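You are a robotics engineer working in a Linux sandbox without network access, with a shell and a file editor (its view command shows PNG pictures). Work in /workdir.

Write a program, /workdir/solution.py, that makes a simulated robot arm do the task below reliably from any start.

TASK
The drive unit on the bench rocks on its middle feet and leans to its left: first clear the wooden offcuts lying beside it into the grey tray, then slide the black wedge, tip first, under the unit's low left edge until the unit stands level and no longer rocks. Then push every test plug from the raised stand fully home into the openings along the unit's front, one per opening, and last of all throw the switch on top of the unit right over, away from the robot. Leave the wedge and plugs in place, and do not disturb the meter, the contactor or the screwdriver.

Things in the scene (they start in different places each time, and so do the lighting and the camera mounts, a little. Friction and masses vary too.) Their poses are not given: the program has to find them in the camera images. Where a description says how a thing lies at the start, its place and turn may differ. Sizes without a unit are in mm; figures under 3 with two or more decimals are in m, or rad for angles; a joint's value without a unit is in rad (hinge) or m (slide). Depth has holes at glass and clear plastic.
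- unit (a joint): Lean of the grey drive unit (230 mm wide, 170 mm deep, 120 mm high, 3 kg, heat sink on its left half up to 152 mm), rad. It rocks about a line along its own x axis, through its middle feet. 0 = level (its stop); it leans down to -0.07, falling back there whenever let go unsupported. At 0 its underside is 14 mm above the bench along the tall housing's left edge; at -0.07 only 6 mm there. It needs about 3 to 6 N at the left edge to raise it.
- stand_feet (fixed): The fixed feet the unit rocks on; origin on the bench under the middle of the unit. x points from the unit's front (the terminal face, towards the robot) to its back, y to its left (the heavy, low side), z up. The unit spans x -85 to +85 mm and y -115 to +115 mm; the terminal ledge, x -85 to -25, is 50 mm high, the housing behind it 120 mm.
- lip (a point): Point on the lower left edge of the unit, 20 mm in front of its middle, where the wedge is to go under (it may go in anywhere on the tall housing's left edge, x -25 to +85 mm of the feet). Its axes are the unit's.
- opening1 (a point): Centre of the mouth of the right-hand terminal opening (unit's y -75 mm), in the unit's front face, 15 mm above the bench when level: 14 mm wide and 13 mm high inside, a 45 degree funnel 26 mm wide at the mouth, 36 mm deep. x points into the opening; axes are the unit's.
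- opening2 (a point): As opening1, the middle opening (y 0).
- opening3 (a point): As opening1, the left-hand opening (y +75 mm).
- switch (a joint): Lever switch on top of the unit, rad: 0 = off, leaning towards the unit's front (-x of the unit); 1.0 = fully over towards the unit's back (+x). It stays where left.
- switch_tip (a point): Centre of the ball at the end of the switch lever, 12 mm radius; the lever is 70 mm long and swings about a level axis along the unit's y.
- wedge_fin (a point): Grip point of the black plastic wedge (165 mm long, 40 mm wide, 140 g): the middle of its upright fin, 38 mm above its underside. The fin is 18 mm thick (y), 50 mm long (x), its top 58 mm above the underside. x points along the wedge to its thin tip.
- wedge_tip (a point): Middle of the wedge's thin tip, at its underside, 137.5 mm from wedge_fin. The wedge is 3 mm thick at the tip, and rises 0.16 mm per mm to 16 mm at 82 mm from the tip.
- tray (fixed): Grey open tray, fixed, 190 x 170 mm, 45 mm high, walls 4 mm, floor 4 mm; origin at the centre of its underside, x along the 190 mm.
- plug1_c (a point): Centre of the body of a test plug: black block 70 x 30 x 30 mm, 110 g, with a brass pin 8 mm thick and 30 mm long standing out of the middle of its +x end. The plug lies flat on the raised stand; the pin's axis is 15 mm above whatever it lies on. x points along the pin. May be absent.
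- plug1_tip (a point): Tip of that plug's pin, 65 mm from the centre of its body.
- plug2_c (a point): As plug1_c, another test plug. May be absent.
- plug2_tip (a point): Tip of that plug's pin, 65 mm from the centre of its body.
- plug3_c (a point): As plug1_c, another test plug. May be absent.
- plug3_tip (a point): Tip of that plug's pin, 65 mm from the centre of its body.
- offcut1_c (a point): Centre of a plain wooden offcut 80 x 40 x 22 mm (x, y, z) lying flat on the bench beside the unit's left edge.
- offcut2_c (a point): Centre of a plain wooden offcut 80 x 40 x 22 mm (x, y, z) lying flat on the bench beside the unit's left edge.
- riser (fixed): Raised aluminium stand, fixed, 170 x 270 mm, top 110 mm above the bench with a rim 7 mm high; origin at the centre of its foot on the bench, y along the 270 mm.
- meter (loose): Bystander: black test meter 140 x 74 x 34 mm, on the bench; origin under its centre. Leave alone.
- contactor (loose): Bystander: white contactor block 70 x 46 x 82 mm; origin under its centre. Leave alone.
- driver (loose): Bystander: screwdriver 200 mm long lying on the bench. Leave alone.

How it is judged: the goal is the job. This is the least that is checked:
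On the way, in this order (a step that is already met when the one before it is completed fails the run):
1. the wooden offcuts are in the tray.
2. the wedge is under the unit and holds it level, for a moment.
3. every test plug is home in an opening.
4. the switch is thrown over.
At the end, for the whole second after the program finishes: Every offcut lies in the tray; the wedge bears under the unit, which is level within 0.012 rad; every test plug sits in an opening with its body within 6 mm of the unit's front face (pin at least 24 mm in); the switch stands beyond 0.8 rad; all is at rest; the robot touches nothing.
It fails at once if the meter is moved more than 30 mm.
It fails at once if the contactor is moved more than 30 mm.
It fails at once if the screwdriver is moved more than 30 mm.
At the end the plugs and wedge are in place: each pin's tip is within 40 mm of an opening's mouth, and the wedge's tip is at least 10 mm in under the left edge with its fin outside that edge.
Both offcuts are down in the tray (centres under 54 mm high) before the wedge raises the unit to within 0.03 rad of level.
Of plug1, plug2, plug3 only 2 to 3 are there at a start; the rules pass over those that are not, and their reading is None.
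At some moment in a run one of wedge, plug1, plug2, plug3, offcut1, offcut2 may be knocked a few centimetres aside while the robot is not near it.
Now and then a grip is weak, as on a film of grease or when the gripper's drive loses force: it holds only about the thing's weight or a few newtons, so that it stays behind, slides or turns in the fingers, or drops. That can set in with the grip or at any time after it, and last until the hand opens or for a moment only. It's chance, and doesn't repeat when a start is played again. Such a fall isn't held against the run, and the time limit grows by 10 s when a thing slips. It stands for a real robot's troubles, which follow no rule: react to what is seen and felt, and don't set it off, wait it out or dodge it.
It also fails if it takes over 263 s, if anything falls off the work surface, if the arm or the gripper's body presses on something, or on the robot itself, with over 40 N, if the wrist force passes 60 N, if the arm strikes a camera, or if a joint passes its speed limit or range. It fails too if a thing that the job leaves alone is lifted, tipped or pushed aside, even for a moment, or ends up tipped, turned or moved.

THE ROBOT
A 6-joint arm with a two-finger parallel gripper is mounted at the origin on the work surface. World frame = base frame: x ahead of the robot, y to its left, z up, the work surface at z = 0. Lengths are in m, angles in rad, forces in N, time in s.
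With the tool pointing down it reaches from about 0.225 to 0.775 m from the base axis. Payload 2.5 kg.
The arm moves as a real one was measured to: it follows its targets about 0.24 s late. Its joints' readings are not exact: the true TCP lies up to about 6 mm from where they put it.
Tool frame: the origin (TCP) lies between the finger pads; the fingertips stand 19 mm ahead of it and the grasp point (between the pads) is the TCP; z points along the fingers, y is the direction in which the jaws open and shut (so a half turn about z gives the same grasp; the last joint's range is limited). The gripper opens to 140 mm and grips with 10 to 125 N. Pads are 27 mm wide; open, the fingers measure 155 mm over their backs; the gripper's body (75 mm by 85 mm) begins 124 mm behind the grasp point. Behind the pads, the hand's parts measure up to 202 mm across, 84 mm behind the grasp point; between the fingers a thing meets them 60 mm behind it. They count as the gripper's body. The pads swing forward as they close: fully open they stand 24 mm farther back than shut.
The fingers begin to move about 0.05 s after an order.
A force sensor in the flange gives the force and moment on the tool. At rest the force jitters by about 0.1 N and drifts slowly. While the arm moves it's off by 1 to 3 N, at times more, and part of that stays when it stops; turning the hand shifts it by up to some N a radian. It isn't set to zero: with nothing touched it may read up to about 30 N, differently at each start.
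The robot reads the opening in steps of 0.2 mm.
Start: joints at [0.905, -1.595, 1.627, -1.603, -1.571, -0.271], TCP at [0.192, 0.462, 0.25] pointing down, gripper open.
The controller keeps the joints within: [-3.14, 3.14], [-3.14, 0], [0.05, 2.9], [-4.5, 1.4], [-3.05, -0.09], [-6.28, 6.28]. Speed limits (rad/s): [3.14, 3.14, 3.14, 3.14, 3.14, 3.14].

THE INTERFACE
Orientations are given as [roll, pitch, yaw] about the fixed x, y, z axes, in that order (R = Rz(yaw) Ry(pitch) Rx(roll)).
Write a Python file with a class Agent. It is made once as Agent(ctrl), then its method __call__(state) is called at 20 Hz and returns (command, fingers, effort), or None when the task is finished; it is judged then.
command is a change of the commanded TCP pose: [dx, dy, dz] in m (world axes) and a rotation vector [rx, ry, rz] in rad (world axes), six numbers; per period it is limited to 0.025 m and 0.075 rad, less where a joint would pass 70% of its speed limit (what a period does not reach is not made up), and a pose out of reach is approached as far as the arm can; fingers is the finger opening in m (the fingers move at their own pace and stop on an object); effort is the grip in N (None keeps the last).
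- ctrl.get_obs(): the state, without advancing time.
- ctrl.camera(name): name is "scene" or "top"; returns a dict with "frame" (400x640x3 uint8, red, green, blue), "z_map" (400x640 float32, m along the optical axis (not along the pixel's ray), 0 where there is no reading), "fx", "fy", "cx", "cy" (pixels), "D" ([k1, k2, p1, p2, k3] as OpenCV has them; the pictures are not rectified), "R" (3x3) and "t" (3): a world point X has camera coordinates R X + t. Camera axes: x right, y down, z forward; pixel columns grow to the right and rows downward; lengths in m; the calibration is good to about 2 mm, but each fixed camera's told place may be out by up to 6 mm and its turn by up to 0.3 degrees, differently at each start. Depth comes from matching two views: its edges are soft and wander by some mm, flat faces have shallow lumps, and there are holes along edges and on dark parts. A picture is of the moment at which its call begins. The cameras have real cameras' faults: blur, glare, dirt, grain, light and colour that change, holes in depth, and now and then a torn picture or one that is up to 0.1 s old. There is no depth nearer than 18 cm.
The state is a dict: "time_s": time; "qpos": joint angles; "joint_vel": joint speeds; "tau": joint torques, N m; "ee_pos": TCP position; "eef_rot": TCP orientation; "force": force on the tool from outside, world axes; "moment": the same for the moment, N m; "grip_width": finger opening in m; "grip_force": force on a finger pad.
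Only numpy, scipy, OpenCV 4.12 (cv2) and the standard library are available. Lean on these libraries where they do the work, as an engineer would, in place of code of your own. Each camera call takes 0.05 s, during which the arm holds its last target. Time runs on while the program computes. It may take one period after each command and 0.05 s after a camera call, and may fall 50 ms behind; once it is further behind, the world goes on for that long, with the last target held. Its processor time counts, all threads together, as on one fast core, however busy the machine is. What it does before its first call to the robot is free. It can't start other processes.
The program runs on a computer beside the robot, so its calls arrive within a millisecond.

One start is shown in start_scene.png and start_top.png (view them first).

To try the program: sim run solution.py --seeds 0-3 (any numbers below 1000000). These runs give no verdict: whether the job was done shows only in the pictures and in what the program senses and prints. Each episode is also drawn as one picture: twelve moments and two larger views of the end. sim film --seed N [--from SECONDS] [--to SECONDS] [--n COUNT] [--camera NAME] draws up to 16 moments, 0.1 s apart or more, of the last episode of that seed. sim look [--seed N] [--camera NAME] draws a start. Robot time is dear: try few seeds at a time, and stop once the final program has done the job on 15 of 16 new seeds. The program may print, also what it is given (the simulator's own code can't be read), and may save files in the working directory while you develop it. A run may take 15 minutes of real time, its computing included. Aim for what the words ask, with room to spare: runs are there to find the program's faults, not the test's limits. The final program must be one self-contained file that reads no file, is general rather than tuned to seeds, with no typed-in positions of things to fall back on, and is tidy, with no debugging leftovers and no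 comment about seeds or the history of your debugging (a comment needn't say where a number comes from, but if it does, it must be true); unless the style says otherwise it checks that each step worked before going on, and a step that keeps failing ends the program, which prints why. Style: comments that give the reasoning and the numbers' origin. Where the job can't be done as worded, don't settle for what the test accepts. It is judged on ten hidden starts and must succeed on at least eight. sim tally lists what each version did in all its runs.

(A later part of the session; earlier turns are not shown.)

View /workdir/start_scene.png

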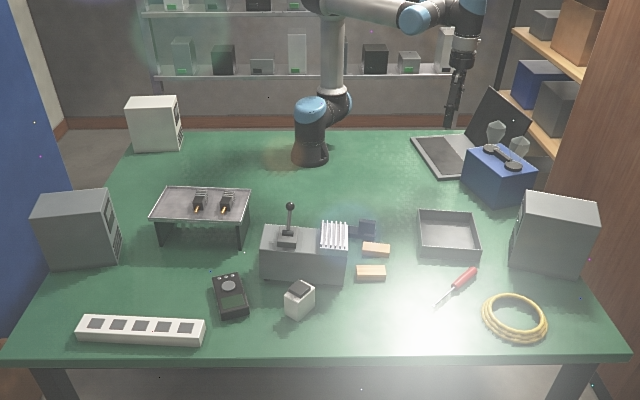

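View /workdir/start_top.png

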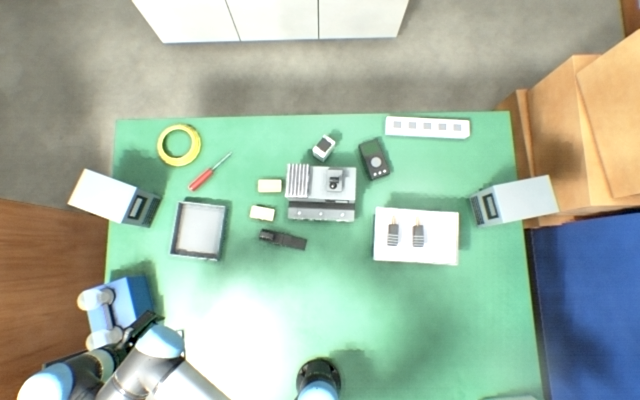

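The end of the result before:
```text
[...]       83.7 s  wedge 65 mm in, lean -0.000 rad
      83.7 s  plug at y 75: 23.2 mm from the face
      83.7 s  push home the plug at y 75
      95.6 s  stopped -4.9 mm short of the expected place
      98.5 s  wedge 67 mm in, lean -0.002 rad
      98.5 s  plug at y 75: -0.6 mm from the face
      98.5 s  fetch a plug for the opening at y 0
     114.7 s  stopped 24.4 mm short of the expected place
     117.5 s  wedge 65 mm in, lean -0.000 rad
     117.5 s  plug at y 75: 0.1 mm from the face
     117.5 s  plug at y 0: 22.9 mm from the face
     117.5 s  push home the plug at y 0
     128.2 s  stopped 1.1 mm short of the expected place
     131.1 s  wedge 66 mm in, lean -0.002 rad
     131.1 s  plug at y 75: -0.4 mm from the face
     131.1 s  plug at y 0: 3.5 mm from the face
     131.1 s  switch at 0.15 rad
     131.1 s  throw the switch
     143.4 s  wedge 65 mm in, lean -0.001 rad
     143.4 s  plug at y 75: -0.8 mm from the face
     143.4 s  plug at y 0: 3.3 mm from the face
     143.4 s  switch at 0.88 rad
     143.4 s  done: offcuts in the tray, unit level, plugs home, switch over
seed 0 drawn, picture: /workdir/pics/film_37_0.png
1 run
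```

View /workdir/pics/film_37_0.png

```bash
cd /workdir; cat > lg.py <<'E'
import numpy as np,sys
L=np.load(sys.argv[1]+'/log.npy')
for a in sys.argv[2:]:
    a=[float(x) for x in a.split(':')];k=int(a[2]) if len(a)>2 else 2
    M=L[(L[:,0]>=a[0])&(L[:,0]<=a[1])];print()
    for r in M[::k]: print('%6.2f'%r[0],' '.join('%6.1f'%x for x in r[1:7]*1e3),'|',' '.join('%5.1f'%x for x in r[7:10]-M[0,7:10]),'| %4.1f %4.1f |'%(r[10]*1e3,r[11]),' '.join('%5.2f'%x for x in r[12:15]-M[0,12:15]))
E
python3 lg.py runs/224752221_24970 45:52:4 77:81.2:3 89.5:96:3 112:115:3 123:128.5:3 134:141:4
```

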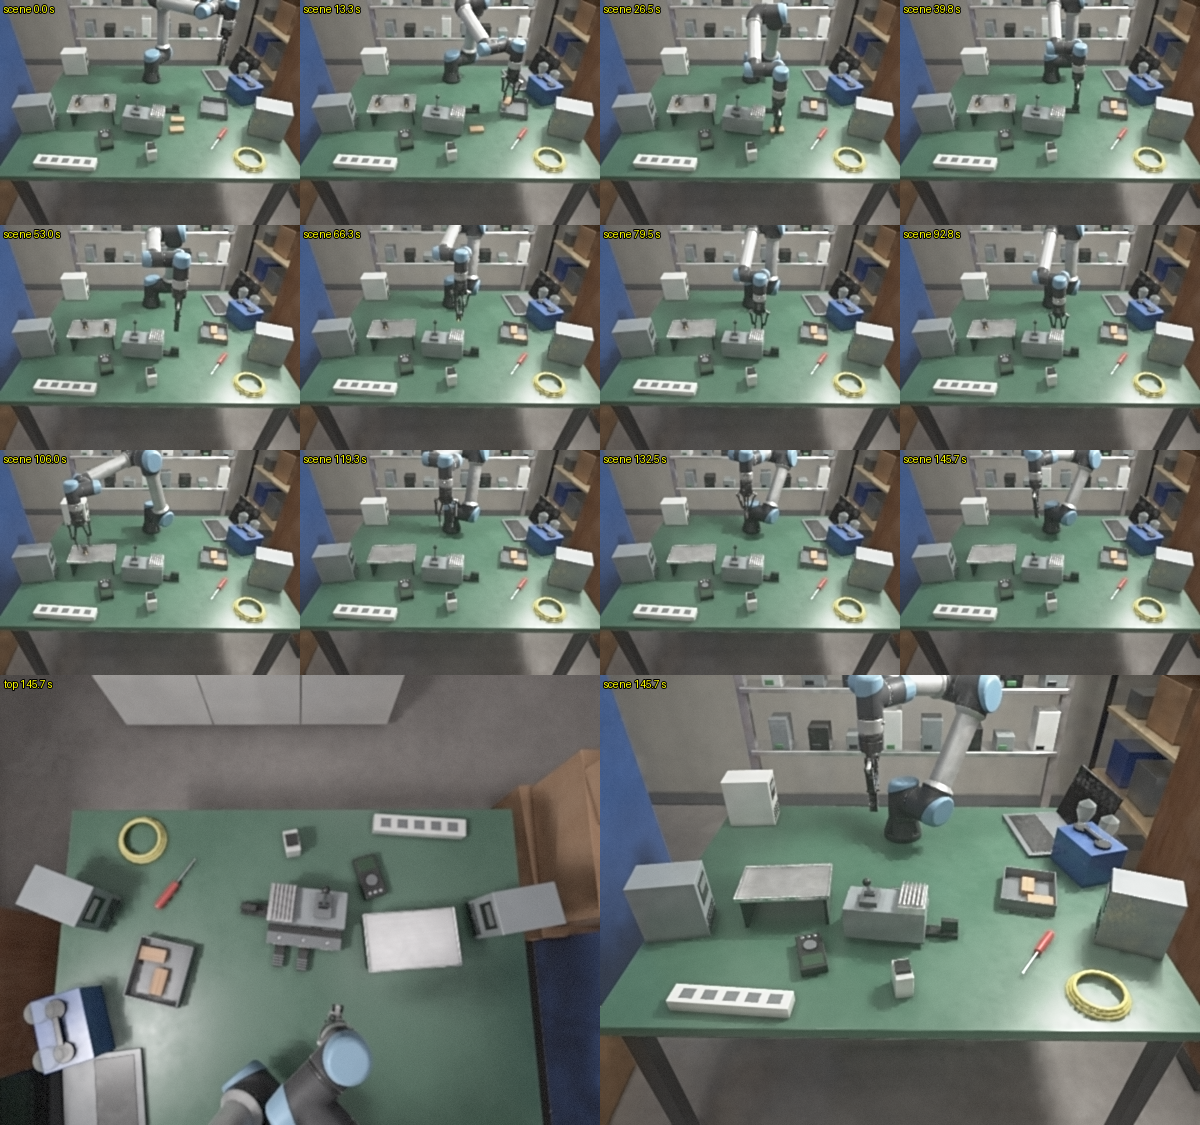

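```text

 45.00  618.6  227.7   42.0  618.6  227.7   42.3 |   0.0   0.0   0.0 | 17.4 21.4 |  0.00  0.00  0.00
 45.20  618.6  227.7   42.6  618.6  227.7   42.3 |   0.6  -0.5  -2.0 | 17.4 21.2 |  0.02 -0.24  0.01
 45.40  618.6  227.7   42.6  618.6  227.7   42.4 |   1.1  -0.2  -4.0 | 17.4 20.9 |  0.07 -0.51  0.02
 45.60  618.5  226.7   42.6  618.5  227.7   42.4 |   1.3   0.1  -4.5 | 17.4 20.9 |  0.07 -0.47  0.01
 45.80  618.1  222.7   42.6  618.4  227.1   42.4 |   0.6  -0.4  -4.1 | 17.4 20.9 |  0.11 -0.45  0.01
 46.00  617.6  218.8   42.6  618.1  224.2   42.4 |   0.7   0.7  -5.0 | 17.4 20.9 |  0.13 -0.45 -0.00
 46.20  617.1  214.8   42.6  617.7  220.4   42.4 |   1.0  -0.1  -4.6 | 17.4 20.9 |  0.11 -0.44  0.01
 46.40  616.7  210.8   42.6  617.2  216.5   42.4 |   0.5   0.7  -4.6 | 17.4 20.9 |  0.10 -0.43  0.01
 46.60  616.2  206.8   42.6  616.8  212.5   42.4 |   1.4   0.2  -3.6 | 17.4 20.9 |  0.12 -0.45  0.00
 46.80  615.7  202.9   42.6  616.3  208.6   42.4 |   1.5   0.8  -3.9 | 17.4 20.9 |  0.11 -0.47 -0.01
 47.00  615.3  198.9   42.6  615.8  204.6   42.4 |   0.9   1.2  -4.5 | 17.4 20.9 |  0.12 -0.46 -0.01
 47.20  614.8  194.9   42.6  615.4  200.6   42.4 |   0.4   1.1  -4.6 | 17.4 20.9 |  0.14 -0.43 -0.00
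 47.40  614.4  191.0   42.6  614.9  196.7   42.4 |   0.9   0.6  -4.3 | 17.4 20.9 |  0.10 -0.44  0.01
 47.60  613.9  187.0   42.6  614.4  192.7   42.4 |   1.2   0.6  -5.0 | 17.4 20.9 |  0.11 -0.46  0.00
 47.80  613.4  183.0   42.6  614.1  189.1   42.5 |   0.9   4.6  -3.5 | 17.4 21.0 |  1.48 -0.67 -0.04
 48.00  613.0  179.1   42.6  613.6  185.3   42.6 |   1.9   4.7  -4.1 | 17.4 21.0 |  1.43 -0.75 -0.03
 48.20  612.5  175.1   42.6  613.1  181.4   42.6 |   1.2   4.8  -3.4 | 17.4 21.0 |  1.39 -0.69 -0.02
 48.40  612.1  171.1   42.6  612.7  177.4   42.6 |   1.9   5.4  -4.5 | 17.4 21.0 |  1.37 -0.72 -0.03
 48.60  611.6  167.2   42.6  612.2  173.4   42.5 |   1.3   4.3  -4.2 | 17.4 21.0 |  1.31 -0.69 -0.02
 48.80  611.1  163.2   42.6  611.7  169.4   42.5 |   1.3   4.7  -4.3 | 17.4 20.9 |  1.27 -0.69 -0.03
 49.00  610.7  159.2   42.6  611.3  165.4   42.5 |   1.7   3.8  -3.8 | 17.4 20.9 |  1.23 -0.68 -0.02
 49.20  610.2  155.2   42.6  610.8  161.4   42.5 |   0.5   4.5  -4.1 | 17.4 20.9 |  1.19 -0.65 -0.02
 49.40  609.8  151.3   42.6  610.3  157.4   42.5 |   1.6   3.6  -4.4 | 17.4 20.9 |  1.14 -0.68 -0.02
 49.60  609.4  147.8   42.6  609.9  153.5   42.5 |   1.5   4.4  -4.9 | 17.4 20.9 |  1.09 -0.68 -0.02
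 49.80  609.1  145.5   42.6  609.4  149.8   42.5 |   1.5   3.5  -4.7 | 17.4 20.9 |  1.05 -0.66 -0.02
 50.00  608.9  143.8   42.6  609.1  147.0   42.4 |   1.6   3.2  -4.4 | 17.4 20.9 |  1.02 -0.65 -0.02
 50.20  608.7  142.6   42.6  608.9  145.1   42.4 |   1.2   3.8  -5.3 | 17.4 20.9 |  1.01 -0.66 -0.02
 50.40  608.6  141.4   42.6  608.7  143.6   42.4 |   1.8   4.1  -5.1 | 17.4 20.9 |  1.01 -0.66 -0.03
 50.60  608.5  140.2   42.6  608.5  142.4   42.4 |   1.4   3.7  -5.0 | 17.4 20.9 |  0.99 -0.65 -0.02
 50.80  608.3  139.0   42.6  608.4  141.2   42.4 |   1.0   3.2  -5.3 | 17.4 20.9 |  0.97 -0.65 -0.02
 51.00  608.2  137.8   42.6  608.3  140.1   42.4 |   1.4   5.0  -5.3 | 17.4 20.8 |  1.49 -0.75 -0.03
 51.20  608.1  136.8   42.6  608.1  139.5   42.4 |   1.6   9.5  -6.2 | 17.4 20.7 |  2.85 -0.97 -0.06
 51.40  608.0  136.1   42.6  608.0  139.0   42.4 |   1.9  13.8  -6.8 | 17.4 20.4 |  4.09 -1.16 -0.06
 51.60  607.9  135.6   42.6  607.8  138.6   42.4 |   3.2  17.2  -7.3 | 17.4 20.1 |  4.99 -1.34 -0.07
 51.80  607.8  138.6   42.4  607.7  138.5   42.3 |   3.6  16.4  -7.7 | 17.4 19.9 |  4.97 -1.43 -0.05
 52.00  607.8  138.6   43.5  607.8  137.8   42.4 |   0.8   0.2  -2.6 | 32.0  0.0 |  0.07 -0.42  0.01

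 77.00  403.8   52.4   35.6  403.7   52.4   40.8 |   0.0   0.0   0.0 | 61.9  0.0 |  0.00  0.00  0.00
 77.15  403.8   52.4   30.6  403.8   52.4   38.6 |   0.1   0.1  -0.5 | 61.9  0.0 | -0.00 -0.00 -0.00
 77.30  403.8   52.4   29.5  403.8   52.4   34.7 |  -0.4   0.1   0.5 | 61.9  0.0 |  0.00  0.01 -0.00
 77.45  403.8   52.4   29.5  403.7   52.4   31.4 |   0.0  -0.1  -0.0 | 61.9  0.0 | -0.00  0.01  0.00
 77.60  403.8   52.4   29.5  403.7   52.4   30.1 |  -0.2  -0.2  -0.3 | 39.7  0.0 | -0.00 -0.00 -0.00
 77.75  403.8   52.4   29.5  403.8   52.4   29.9 |  -3.5   0.5   9.4 | 29.2 17.6 |  0.18  1.39 -0.02
 77.90  403.7   52.1   30.1  403.9   52.3   29.9 |  -2.9  -0.1   8.7 | 29.2 17.5 |  0.13  1.05 -0.00
 78.05  403.6   51.7   30.1  403.8   52.3   30.0 |  -0.3  -0.6  -0.0 | 29.2 16.7 |  0.05 -0.07 -0.00
 78.20  403.5   51.3   30.1  403.6   52.0   30.0 |  -0.1   0.4  -1.0 | 29.2 16.6 |  0.03  0.00 -0.00
 78.35  403.4   50.8   30.1  403.5   51.7   30.0 |   0.4   1.2  -1.4 | 29.2 16.5 |  0.03 -0.02 -0.00
 78.50  403.3   50.4   30.1  403.4   51.2   30.0 |  -0.8   0.4  -1.6 | 29.2 16.5 |  0.01  0.02  0.01
 78.65  403.2   50.0   30.1  403.3   50.8   30.0 |  -0.0   0.4  -1.3 | 29.2 16.5 |  0.01  0.01  0.00
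 78.80  403.2   50.0   30.1  403.2   50.4   30.0 |   0.7   1.2  -1.5 | 29.2 16.5 |  0.03 -0.01  0.00
 78.95  403.2   50.0   30.1  403.1   50.1   30.0 |  -0.2   2.0  -1.4 | 29.2 16.5 |  0.07  0.01  0.01
 79.10  403.2   50.0   30.1  403.1   50.0   30.0 |   0.1   1.5  -0.8 | 29.2 16.5 |  0.05 -0.02  0.01
 79.25  406.2   49.6   30.1  403.1   50.0   30.0 |   0.2   1.2  -0.9 | 29.2 16.5 |  0.05  0.01 -0.00
 79.40  409.1   49.2   30.1  404.3   49.9   30.0 |   0.2   1.1  -1.4 | 29.2 16.5 |  0.03 -0.00  0.00
 79.55  412.1   48.9   30.1  406.6   49.6   30.0 |   0.6   1.1  -1.7 | 29.2 16.5 |  0.02 -0.02 -0.00
 79.70  415.1   48.5   30.1  409.4   49.2   30.0 |  -0.3   1.1  -1.5 | 29.2 16.5 |  0.03 -0.00  0.00
 79.85  418.1   48.1   30.1  412.3   48.9   30.0 |   0.0   0.9  -0.9 | 29.2 16.5 |  0.04 -0.01  0.00
 80.00  421.0   47.8   30.1  415.3   48.5   30.0 |  -0.3   1.2  -1.9 | 29.2 16.6 |  0.03  0.04  0.01
 80.15  424.0   47.4   30.1  418.2   48.1   30.1 |   0.0   1.3  -1.8 | 29.2 16.6 |  0.04  0.07 -0.00
 80.30  427.0   47.0   30.1  421.2   47.7   30.1 |  -0.7   1.0  -0.2 | 29.2 16.6 |  0.02  0.11  0.00
 80.45  430.0   46.7   30.1  424.2   47.4   30.1 |   0.7   1.0  -0.3 | 29.2 16.6 |  0.04  0.11 -0.01
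 80.60  433.0   46.3   30.1  427.2   47.0   30.1 |  -0.7   1.3  -0.8 | 29.2 16.7 |  0.04  0.19  0.01
 80.75  435.3   46.0   30.2  429.7   46.9   30.0 | -12.0   5.5  11.0 | 29.2 17.7 |  1.19  3.84  0.19
 80.90  430.8   46.9   29.7  431.5   46.8   29.6 | -16.6   4.9   8.2 | 29.2 17.6 |  1.25  5.11  0.12
 81.05  430.8   46.9   29.7  432.7   46.5   30.0 |  -0.4   0.8  -0.6 | 43.9  0.0 |  0.02 -0.00  0.01
 81.20  430.8   46.9   34.4  431.5   46.7   29.8 |   0.0   0.9  -0.3 | 44.0  0.0 |  0.03  0.00  0.00

 89.50  428.1   43.4   43.0  428.1   43.4   44.7 |   0.0   0.0   0.0 | 61.9  0.0 |  0.00  0.00  0.00
 89.65  428.1   43.4   42.1  428.1   43.4   43.8 |   0.1  -0.0  -0.5 | 61.9  0.0 | -0.00 -0.00  0.01
 89.80  428.1   43.4   41.2  428.1   43.4   42.9 |  -0.1   0.1  -0.6 | 61.9  0.0 |  0.01  0.01  0.01
 89.95  428.1   43.4   40.3  428.1   43.4   42.0 |  -0.7  -0.1   0.1 | 61.9  0.0 |  0.01  0.01  0.02
 90.10  428.1   43.4   37.3  428.1   43.4   41.1 |  -0.1  -0.0   0.9 | 61.9  0.0 |  0.02  0.02  0.01
 90.25  428.1   43.4   32.2  428.1   43.4   39.6 |  -0.3  -0.3   0.2 | 61.9  0.0 |  0.01  0.02  0.01
 90.40  428.1   43.4   29.5  428.1   43.4   36.1 |   0.3   0.4   0.1 | 61.9  0.0 | -0.00 -0.01  0.01
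 90.55  428.1   43.4   29.5  428.1   43.4   32.2 |  -0.3  -0.1  -0.7 | 61.9  0.0 |  0.00  0.01  0.00
 90.70  428.1   43.4   29.5  428.1   43.4   30.4 |  -0.8   0.4  -0.5 | 52.1  0.0 |  0.02  0.03  0.02
 90.85  428.1   43.4   29.5  428.2   43.7   29.9 |  -3.7   3.0   8.2 | 31.3 13.9 |  1.10  0.89  0.26
 91.00  428.2   43.8   30.1  428.2   43.7   29.9 |  -5.2   3.1  11.1 | 31.1 13.9 |  1.15  1.39  0.26
 91.15  428.3   45.5   30.1  428.2   43.8   30.0 |  -2.8   2.9   5.1 | 31.0 14.0 |  0.92  0.63  0.22
 91.30  428.5   47.0   30.1  428.2   44.7   30.0 |  -1.8   1.8   2.8 | 30.3 14.2 |  0.77  0.41  0.20
 91.45  428.5   47.0   30.1  428.4   45.9   30.1 |  -0.9   0.8   2.5 | 29.4 14.5 |  0.26  0.23  0.08
 91.60  428.5   47.0   30.1  428.5   46.5   30.1 |  -0.0  -0.8   0.4 | 29.4 14.6 | -0.17  0.02  0.01
 91.75  428.5   47.0   30.1  428.5   46.8   30.1 |  -0.2  -0.8   0.2 | 29.4 14.6 | -0.16  0.01  0.00
 91.90  431.5   46.6   30.1  428.6   46.9   30.1 |  -1.2  -0.8   0.9 | 29.4 14.7 | -0.14  0.26  0.01
 92.05  434.5   46.2   30.1  429.7   46.8   30.1 |  -1.0   0.5   2.2 | 29.4 14.7 |  0.13  0.48  0.02
 92.20  436.7   46.1   30.2  431.4   46.9   30.0 | -10.3   4.1   9.1 | 29.4 14.9 |  1.06  3.45  0.19
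 92.35  437.9   46.1   30.2  433.3   46.8   29.6 | -13.7   4.4   6.8 | 29.4 14.8 |  1.28  4.30  0.15
 92.50  439.7   46.2   30.2  436.5   46.7   30.1 |   1.8   5.1  -1.3 | 29.4 15.2 |  1.65 -0.68  0.33
 92.65  441.5   46.5   30.2  437.8   46.8   30.0 |  -1.4   4.3  -0.8 | 29.4 15.1 |  1.50  0.29  0.28
 92.80  442.9   46.6   30.2  439.7   46.8   30.0 |  -0.9   3.1  -1.3 | 29.4 15.0 |  1.06  0.19  0.20
 92.95  444.0   46.5   30.2  441.4   46.8   30.1 |  -1.4   2.1  -0.8 | 29.4 15.0 |  0.65  0.12  0.13
 93.10  444.9   46.4   30.2  442.7   46.7   30.1 |  -0.8   0.6  -1.8 | 29.4 15.0 |  0.39  0.08  0.08
 93.25  445.8   46.3   30.2  443.8   46.6   30.1 |  -0.2   1.0  -1.1 | 29.4 15.0 |  0.32  0.07  0.07
 93.40  446.7   46.2   30.2  444.8   46.5   30.1 |  -1.0   1.1  -1.8 | 29.4 15.0 |  0.32  0.09  0.07
 93.55  447.5   46.1   30.2  445.7   46.4   30.1 |  -1.2   1.1  -1.3 | 29.4 15.0 |  0.32  0.07  0.08
 93.70  448.4   46.0   30.2  446.6   46.3   30.1 |  -0.9   0.9  -1.4 | 29.4 15.0 |  0.33  0.08  0.08
 93.85  449.3   45.9   30.2  447.5   46.2   30.1 |  -0.3   1.4  -1.1 | 29.4 15.0 |  0.37  0.07  0.07
 94.00  450.2   45.7   30.2  448.4   46.1   30.1 |  -0.7   0.9  -1.2 | 29.4 15.0 |  0.37  0.07  0.08
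 94.15  451.1   45.6   30.2  449.3   46.0   30.1 |  -0.6   1.1  -0.4 | 29.4 15.0 |  0.38  0.08  0.09
 94.30  452.0   45.5   30.2  450.2   45.9   30.1 |   0.0   1.0  -1.1 | 29.4 15.0 |  0.39  0.06  0.09
 94.45  452.9   45.4   30.2  451.1   45.8   30.1 |  -0.7   1.4  -0.7 | 29.4 15.0 |  0.42  0.09  0.09
 94.60  453.8   45.3   30.2  451.9   45.7   30.1 |  -0.9   2.0  -0.7 | 29.4 15.0 |  0.44  0.09  0.09
 94.75  454.7   45.2   30.2  452.8   45.6   30.1 |  -1.0   2.2  -1.1 | 29.4 15.0 |  0.48  0.09  0.09
 94.90  455.6   45.2   30.2  453.7   45.5   30.1 |  -1.2   1.9  -1.0 | 29.4 15.0 |  0.48  0.09  0.10
 95.05  456.5   45.1   30.2  454.6   45.4   30.1 |  -0.6   1.9  -1.2 | 29.4 15.0 |  0.41  0.08  0.09
 95.20  457.4   45.0   30.2  455.5   45.3   30.1 |  -0.8   1.8  -1.4 | 29.4 15.0 |  0.38  0.09  0.09
 95.35  458.3   44.8   30.2  456.2   45.2   30.0 |  -4.8   1.0  -0.2 | 29.4 15.1 |  0.43  1.08  0.12
 95.50  459.0   44.7   30.2  456.4   45.2   29.7 |  -9.5   2.0   1.5 | 29.4 15.2 |  0.53  2.83  0.17
 95.65  456.5   45.2   29.6  456.7   45.2   29.6 | -16.3   2.4   7.2 | 29.4 15.9 |  0.76  4.90  0.19
 95.80  456.5   45.2   29.6  457.7   45.0   30.0 |  -0.6  -0.1  -0.5 | 43.9  0.0 | -0.02  0.02  0.01
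 95.95  456.5   45.2   34.4  456.9   45.1   29.8 |  -0.7   0.4   0.3 | 44.0  0.0 |  0.02  0.02  0.02

112.01  392.8  -24.9   30.2  392.8  -24.9   32.6 |   0.0   0.0   0.0 | 44.0  0.0 |  0.00  0.00  0.00
112.16  392.8  -24.9   29.5  392.8  -24.9   31.9 |   0.2  -0.1   0.8 | 44.0  0.0 |  0.02 -0.03  0.00
112.31  392.8  -24.9   29.5  392.8  -24.9   30.4 |   0.5   0.0   1.2 | 44.0  0.0 |  0.01 -0.04 -0.00
112.46  392.8  -24.9   29.5  392.9  -25.0   29.9 |  -0.9  -0.0   5.6 | 29.2 18.5 |  0.23  0.52 -0.01
112.61  392.8  -24.9   30.1  392.9  -25.0   29.9 |  -1.9   0.3   9.3 | 29.2 18.8 |  0.29  0.93  0.00
112.76  392.8  -24.9   30.1  392.9  -25.0   29.9 |   1.1  -0.7   0.9 | 29.2 18.1 | -0.09 -0.15  0.01
112.91  392.8  -24.9   30.1  392.7  -24.9   29.9 |   1.1  -0.1  -0.7 | 29.2 18.0 | -0.00 -0.03  0.00
113.06  392.8  -24.9   30.1  392.7  -24.9   30.0 |   0.9   0.2  -0.7 | 29.2 18.0 |  0.00 -0.02  0.00
113.21  395.8  -25.3   30.1  392.7  -24.9   30.0 |   1.0  -0.1  -0.9 | 29.2 18.0 |  0.00 -0.01 -0.00
113.36  398.8  -25.7   30.1  393.9  -25.0   30.0 |   0.4  -0.5  -1.0 | 29.2 18.0 | -0.03  0.01  0.00
113.51  401.7  -26.0   30.1  396.2  -25.3   30.0 |   0.7  -0.4   0.2 | 29.2 18.0 | -0.01 -0.01  0.00
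113.66  404.7  -26.4   30.1  399.0  -25.7   30.0 |   0.4   0.3  -0.4 | 29.2 18.0 |  0.01 -0.01  0.01
113.81  407.7  -26.7   30.1  401.9  -26.0   30.0 |   0.5  -0.1  -0.3 | 29.2 18.0 | -0.00 -0.02  0.01
113.96  410.7  -27.1   30.1  404.9  -26.4   30.0 |   0.1  -1.4  -1.2 | 29.2 18.0 | -0.03 -0.00  0.00
114.11  413.6  -27.5   30.1  407.9  -26.7   30.0 |   0.4  -0.4  -0.7 | 29.2 18.0 | -0.00 -0.01  0.01
114.26  416.6  -27.8   30.1  410.8  -27.1   30.0 |   0.4  -0.1  -0.2 | 29.2 18.0 |  0.01 -0.01  0.01
114.41  419.6  -28.2   30.1  413.8  -27.5   30.0 |   0.7  -0.8  -0.6 | 29.2 18.0 | -0.01 -0.02  0.00
114.56  422.1  -28.5   30.2  416.4  -27.6   30.0 | -10.4   3.8  12.1 | 29.2 19.2 |  1.28  3.50  0.22
114.71  418.1  -27.7   29.6  418.2  -27.7   29.6 | -14.8   3.9  10.0 | 29.2 19.1 |  1.29  5.10  0.15
114.86  418.1  -27.7   29.6  420.2  -28.1   29.8 |   0.3  -0.5   1.1 | 39.0  0.0 | -0.06 -0.11  0.02

123.01  419.1  -30.4   44.2  419.1  -30.4   45.9 |   0.0   0.0   0.0 | 61.9  0.0 |  0.00  0.00  0.00
123.16  419.1  -30.4   43.3  419.1  -30.4   45.0 |  -0.3  -0.2  -0.1 | 61.9  0.0 |  0.00 -0.00  0.01
123.31  419.1  -30.4   42.4  419.1  -30.4   44.1 |  -0.2   0.1  -0.0 | 61.9  0.0 |  0.01 -0.00 -0.00
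123.46  419.1  -30.4   41.5  419.1  -30.4   43.2 |  -0.5  -0.1  -0.8 | 61.9  0.0 |  0.00  0.02  0.00
123.61  419.1  -30.4   40.6  419.1  -30.4   42.3 |   0.4  -0.5  -0.1 | 61.9  0.0 |  0.00 -0.02 -0.00
123.76  419.1  -30.4   38.9  419.1  -30.4   41.4 |   0.1   0.2   0.1 | 61.9  0.0 |  0.01 -0.01  0.00
123.91  419.1  -30.4   33.9  419.1  -30.4   40.3 |   0.7  -0.2  -0.5 | 61.9  0.0 | -0.01 -0.02 -0.00
124.06  419.1  -30.4   29.5  419.2  -30.4   37.4 |  -0.1   0.7  -0.2 | 61.9  0.0 |  0.03  0.01  0.01
124.21  419.1  -30.4   29.5  419.1  -30.4   33.3 |  -0.4  -1.0  -0.2 | 61.9  0.0 | -0.02  0.01 -0.00
124.36  419.1  -30.4   29.5  419.1  -30.4   30.8 |   0.2   0.1  -0.7 | 61.9  0.0 |  0.01  0.00 -0.00
124.51  419.1  -30.4   29.5  419.1  -30.3   29.9 |  -2.4   1.7   7.4 | 30.3 14.5 |  0.75  0.67  0.17
124.66  419.1  -30.4   30.1  419.2  -30.2   29.9 |  -3.9   1.8  10.3 | 30.1 14.0 |  0.86  1.20  0.21
124.81  419.5  -27.5   30.1  419.2  -30.2   29.9 |  -2.5   0.8   6.2 | 30.1 14.2 |  0.58  0.73  0.19
124.96  419.5  -27.5   30.1  419.3  -29.1   30.0 |  -0.9  -0.0   2.0 | 29.6 14.4 |  0.34  0.32  0.11
125.11  419.5  -27.5   30.1  419.3  -28.1   30.0 |   0.6  -0.8   0.5 | 29.4 14.5 |  0.02  0.08  0.03
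125.26  419.5  -27.5   30.1  419.4  -27.7   30.0 |  -0.1  -0.7  -0.5 | 29.4 14.6 | -0.05  0.02 -0.00
125.41  422.5  -27.9   30.1  419.5  -27.6   30.1 |  -0.2  -0.1  -0.6 | 29.4 14.6 | -0.02  0.09 -0.01
125.56  425.4  -28.3   30.1  420.5  -27.6   30.0 |  -4.4   1.9   6.1 | 29.4 15.1 |  0.58  1.73  0.10
125.71  427.7  -28.6   30.2  422.3  -27.6   29.9 |   2.1   2.2  -0.4 | 29.2 14.9 |  0.88 -0.53  0.18
125.86  430.1  -28.6   30.2  425.2  -27.7   29.9 |  -2.4   4.0  -0.9 | 29.2 15.2 |  1.50  0.37  0.28
126.01  431.9  -28.6   30.2  427.6  -27.9   30.0 |  -2.1   3.0  -0.1 | 29.2 15.2 |  1.43  0.35  0.27
126.16  433.3  -28.7   30.2  429.8  -28.0   30.0 |  -1.3   3.0  -0.7 | 29.2 15.0 |  1.27  0.25  0.23
126.31  434.4  -28.8   30.2  431.7  -28.1   30.0 |  -0.1   2.1  -0.9 | 29.2 15.0 |  1.08  0.19  0.20
126.46  435.3  -28.8   30.2  433.1  -28.2   30.0 |  -0.7   3.2  -1.0 | 29.2 14.9 |  1.00  0.16  0.18
126.61  436.2  -28.9   30.2  434.2  -28.3   30.0 |  -0.5   2.3  -1.1 | 29.2 14.9 |  0.88  0.15  0.17
126.76  437.1  -29.0   30.2  435.2  -28.4   30.0 |  -0.6   1.8  -1.0 | 29.2 14.9 |  0.82  0.15  0.16
126.91  438.0  -29.1   30.2  436.1  -28.5   30.0 |  -1.2   2.4  -1.7 | 29.2 14.9 |  0.80  0.16  0.15
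127.06  438.9  -29.2   30.2  437.0  -28.6   30.0 |  -1.0   2.3  -1.5 | 29.2 14.9 |  0.81  0.15  0.17
127.21  439.8  -29.3   30.2  437.9  -28.7   30.0 |  -0.7   1.9  -1.3 | 29.2 14.9 |  0.79  0.14  0.15
127.36  440.7  -29.4   30.2  438.8  -28.8   30.0 |  -0.4   1.2  -1.7 | 29.2 14.9 |  0.77  0.14  0.15
127.51  441.6  -29.5   30.2  439.7  -28.9   30.0 |  -1.3   0.9  -1.9 | 29.2 14.9 |  0.81  0.41  0.15
127.66  442.3  -29.5   30.2  440.0  -28.9   29.9 | -10.2   4.3   8.9 | 29.4 15.8 |  1.34  3.30  0.18
127.81  442.7  -29.5   30.3  440.5  -29.0   29.8 | -12.3   3.5   9.4 | 29.4 15.8 |  1.30  4.13  0.17
127.96  443.0  -29.6   30.4  440.8  -29.0   29.8 | -13.9   3.4   7.7 | 29.4 15.8 |  1.18  4.43  0.17
128.11  443.3  -29.6   30.5  441.1  -29.0   29.7 | -13.9   3.9   6.0 | 29.4 15.7 |  1.13  4.59  0.15
128.26  441.2  -29.0   29.7  441.4  -29.0   29.7 | -15.2   3.4   6.6 | 29.4 15.7 |  1.19  4.97  0.16
128.41  441.2  -29.0   29.7  442.3  -29.4   30.1 |  -0.4  -1.1   0.4 | 43.9  0.0 | -0.03 -0.01  0.00

134.04  532.9  -85.7  260.0  527.7  -84.6  260.1 |   0.0   0.0   0.0 |  0.0  0.0 |  0.00  0.00  0.00
134.24  532.9  -85.7  260.0  531.8  -85.5  260.0 |   0.4  -0.4   0.8 |  0.0  0.0 |  0.02  0.07  0.00
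134.44  532.9  -85.7  255.4  532.7  -85.7  260.0 |  -0.6  -0.6   0.3 |  0.0  0.0 |  0.01  0.08  0.01
134.64  532.9  -85.7  240.7  532.9  -85.7  257.0 |  -0.6  -1.0   0.5 |  0.0  0.0 | -0.02  0.09  0.01
134.84  532.9  -85.7  225.9  533.0  -85.7  246.1 |   0.1  -1.2   1.0 |  0.0  0.0 | -0.02  0.09  0.01
135.04  532.9  -85.7  214.0  533.0  -85.7  232.1 |   0.2  -0.5   0.8 |  0.0  0.0 |  0.02  0.06  0.00
135.24  532.9  -85.7  214.0  532.9  -85.7  219.5 |   0.4  -1.5   0.9 |  0.0  0.0 | -0.00  0.07  0.01
135.44  532.9  -85.7  214.0  532.9  -85.7  215.2 |  -0.6  -0.4   0.5 |  0.0  0.0 |  0.01  0.09  0.00
135.64  535.6  -86.0  214.0  532.9  -85.7  214.2 |  -0.7  -0.4   0.6 |  0.0  0.0 |  0.02  0.10 -0.00
135.84  541.4  -86.8  214.0  534.5  -85.9  214.0 |   0.1   0.5   0.6 |  0.0  0.0 |  0.04  0.09 -0.01
136.04  547.2  -87.5  214.0  539.2  -86.5  214.0 |  -0.6  -0.8   1.0 |  0.0  0.0 | -0.00  0.10  0.01
136.24  553.0  -88.2  214.0  544.7  -87.2  214.0 |  -0.8  -1.4   1.0 |  0.0  0.0 | -0.02  0.10  0.01
136.44  558.8  -88.9  214.0  550.5  -87.9  214.0 |  -1.0  -1.2   0.4 |  0.0  0.0 | -0.02  0.10  0.02
136.64  564.6  -89.6  214.0  556.3  -88.6  214.0 |  -1.2  -0.1   1.9 | -0.0  0.5 |  0.06  0.33  0.00
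136.84  570.5  -90.4  214.0  562.0  -89.3  214.0 |  -2.0  -1.1   1.7 | -0.0  0.7 |  0.05  0.52  0.02
137.04  576.3  -91.1  214.0  567.8  -90.0  214.0 |  -1.4  -1.0   1.1 | -0.0  0.6 |  0.06  0.44  0.02
137.24  582.1  -91.8  214.0  573.6  -90.8  214.0 |  -0.4  -1.3   1.1 | -0.0  0.5 |  0.03  0.40  0.01
137.44  587.9  -92.5  214.0  579.5  -91.5  214.0 |  -1.5  -1.1   0.9 | -0.0  0.5 |  0.05  0.40  0.03
137.64  593.7  -93.2  214.0  585.3  -92.2  214.0 |  -1.9  -1.3   0.9 | -0.0  0.5 |  0.05  0.37  0.02
137.84  598.1  -93.8  214.0  591.1  -92.9  214.0 |  -1.2  -0.2   1.3 | -0.0  0.4 |  0.11  0.36  0.02
138.04  599.3  -93.9  214.0  596.0  -93.5  213.9 |  -1.4  -0.7  -0.0 | -0.0  0.4 |  0.09  0.34  0.02
138.24  600.5  -94.1  214.0  598.4  -93.8  213.9 |  -0.7  -0.4   0.1 | -0.0  0.4 |  0.05  0.34  0.01
138.44  601.7  -94.2  214.0  599.8  -94.0  213.9 |  -1.1  -0.5   0.2 | -0.0  0.4 |  0.05  0.37  0.01
138.64  602.9  -94.4  214.0  601.0  -94.1  213.9 |  -1.6  -0.3   0.5 | -0.0  0.4 |  0.06  0.37  0.01
138.84  604.0  -94.5  214.0  602.2  -94.3  213.9 |  -0.9  -0.6   0.1 | -0.0  0.4 |  0.05  0.36  0.01
139.04  605.2  -94.7  214.0  603.4  -94.4  213.9 |  -1.8  -0.9   0.4 | -0.0  0.4 |  0.05  0.39  0.02
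139.24  606.4  -94.8  214.0  604.6  -94.6  213.9 |  -1.4  -1.1   0.5 | -0.0  0.4 |  0.04  0.38  0.02
139.44  607.6  -95.0  214.0  605.7  -94.7  213.9 |  -0.7  -1.0  -0.2 | -0.0  0.4 |  0.04  0.37  0.02
139.64  608.8  -95.1  214.0  606.9  -94.9  213.9 |  -1.1  -0.9  -0.4 | -0.0  0.4 |  0.05  0.37  0.02
139.84  609.9  -95.2  214.0  608.1  -95.0  213.9 |  -1.8  -0.9  -0.2 | -0.0  0.5 |  0.03  0.40  0.02
140.04  611.1  -95.4  214.0  609.3  -95.1  213.9 |  -2.2  -0.1  -0.2 | -0.0  0.5 |  0.05  0.42  0.01
140.24  612.3  -95.5  214.0  610.5  -95.3  213.9 |  -1.4  -0.7  -0.3 | -0.0  0.5 |  0.05  0.40  0.02
140.44  613.5  -95.7  214.0  611.5  -95.4  213.8 |  -3.8  -0.6   0.5 | -0.0  1.4 |  0.12  1.00  0.03
140.64  608.2  -95.0  213.7  612.1  -95.5  213.7 |  -9.9   0.7   2.3 | -0.0  4.5 |  0.39  3.03  0.06
140.84  597.2  -93.7  213.7  610.9  -95.4  213.8 |   0.1  -0.9   0.1 | -0.0  0.0 | -0.00  0.02 -0.00
```

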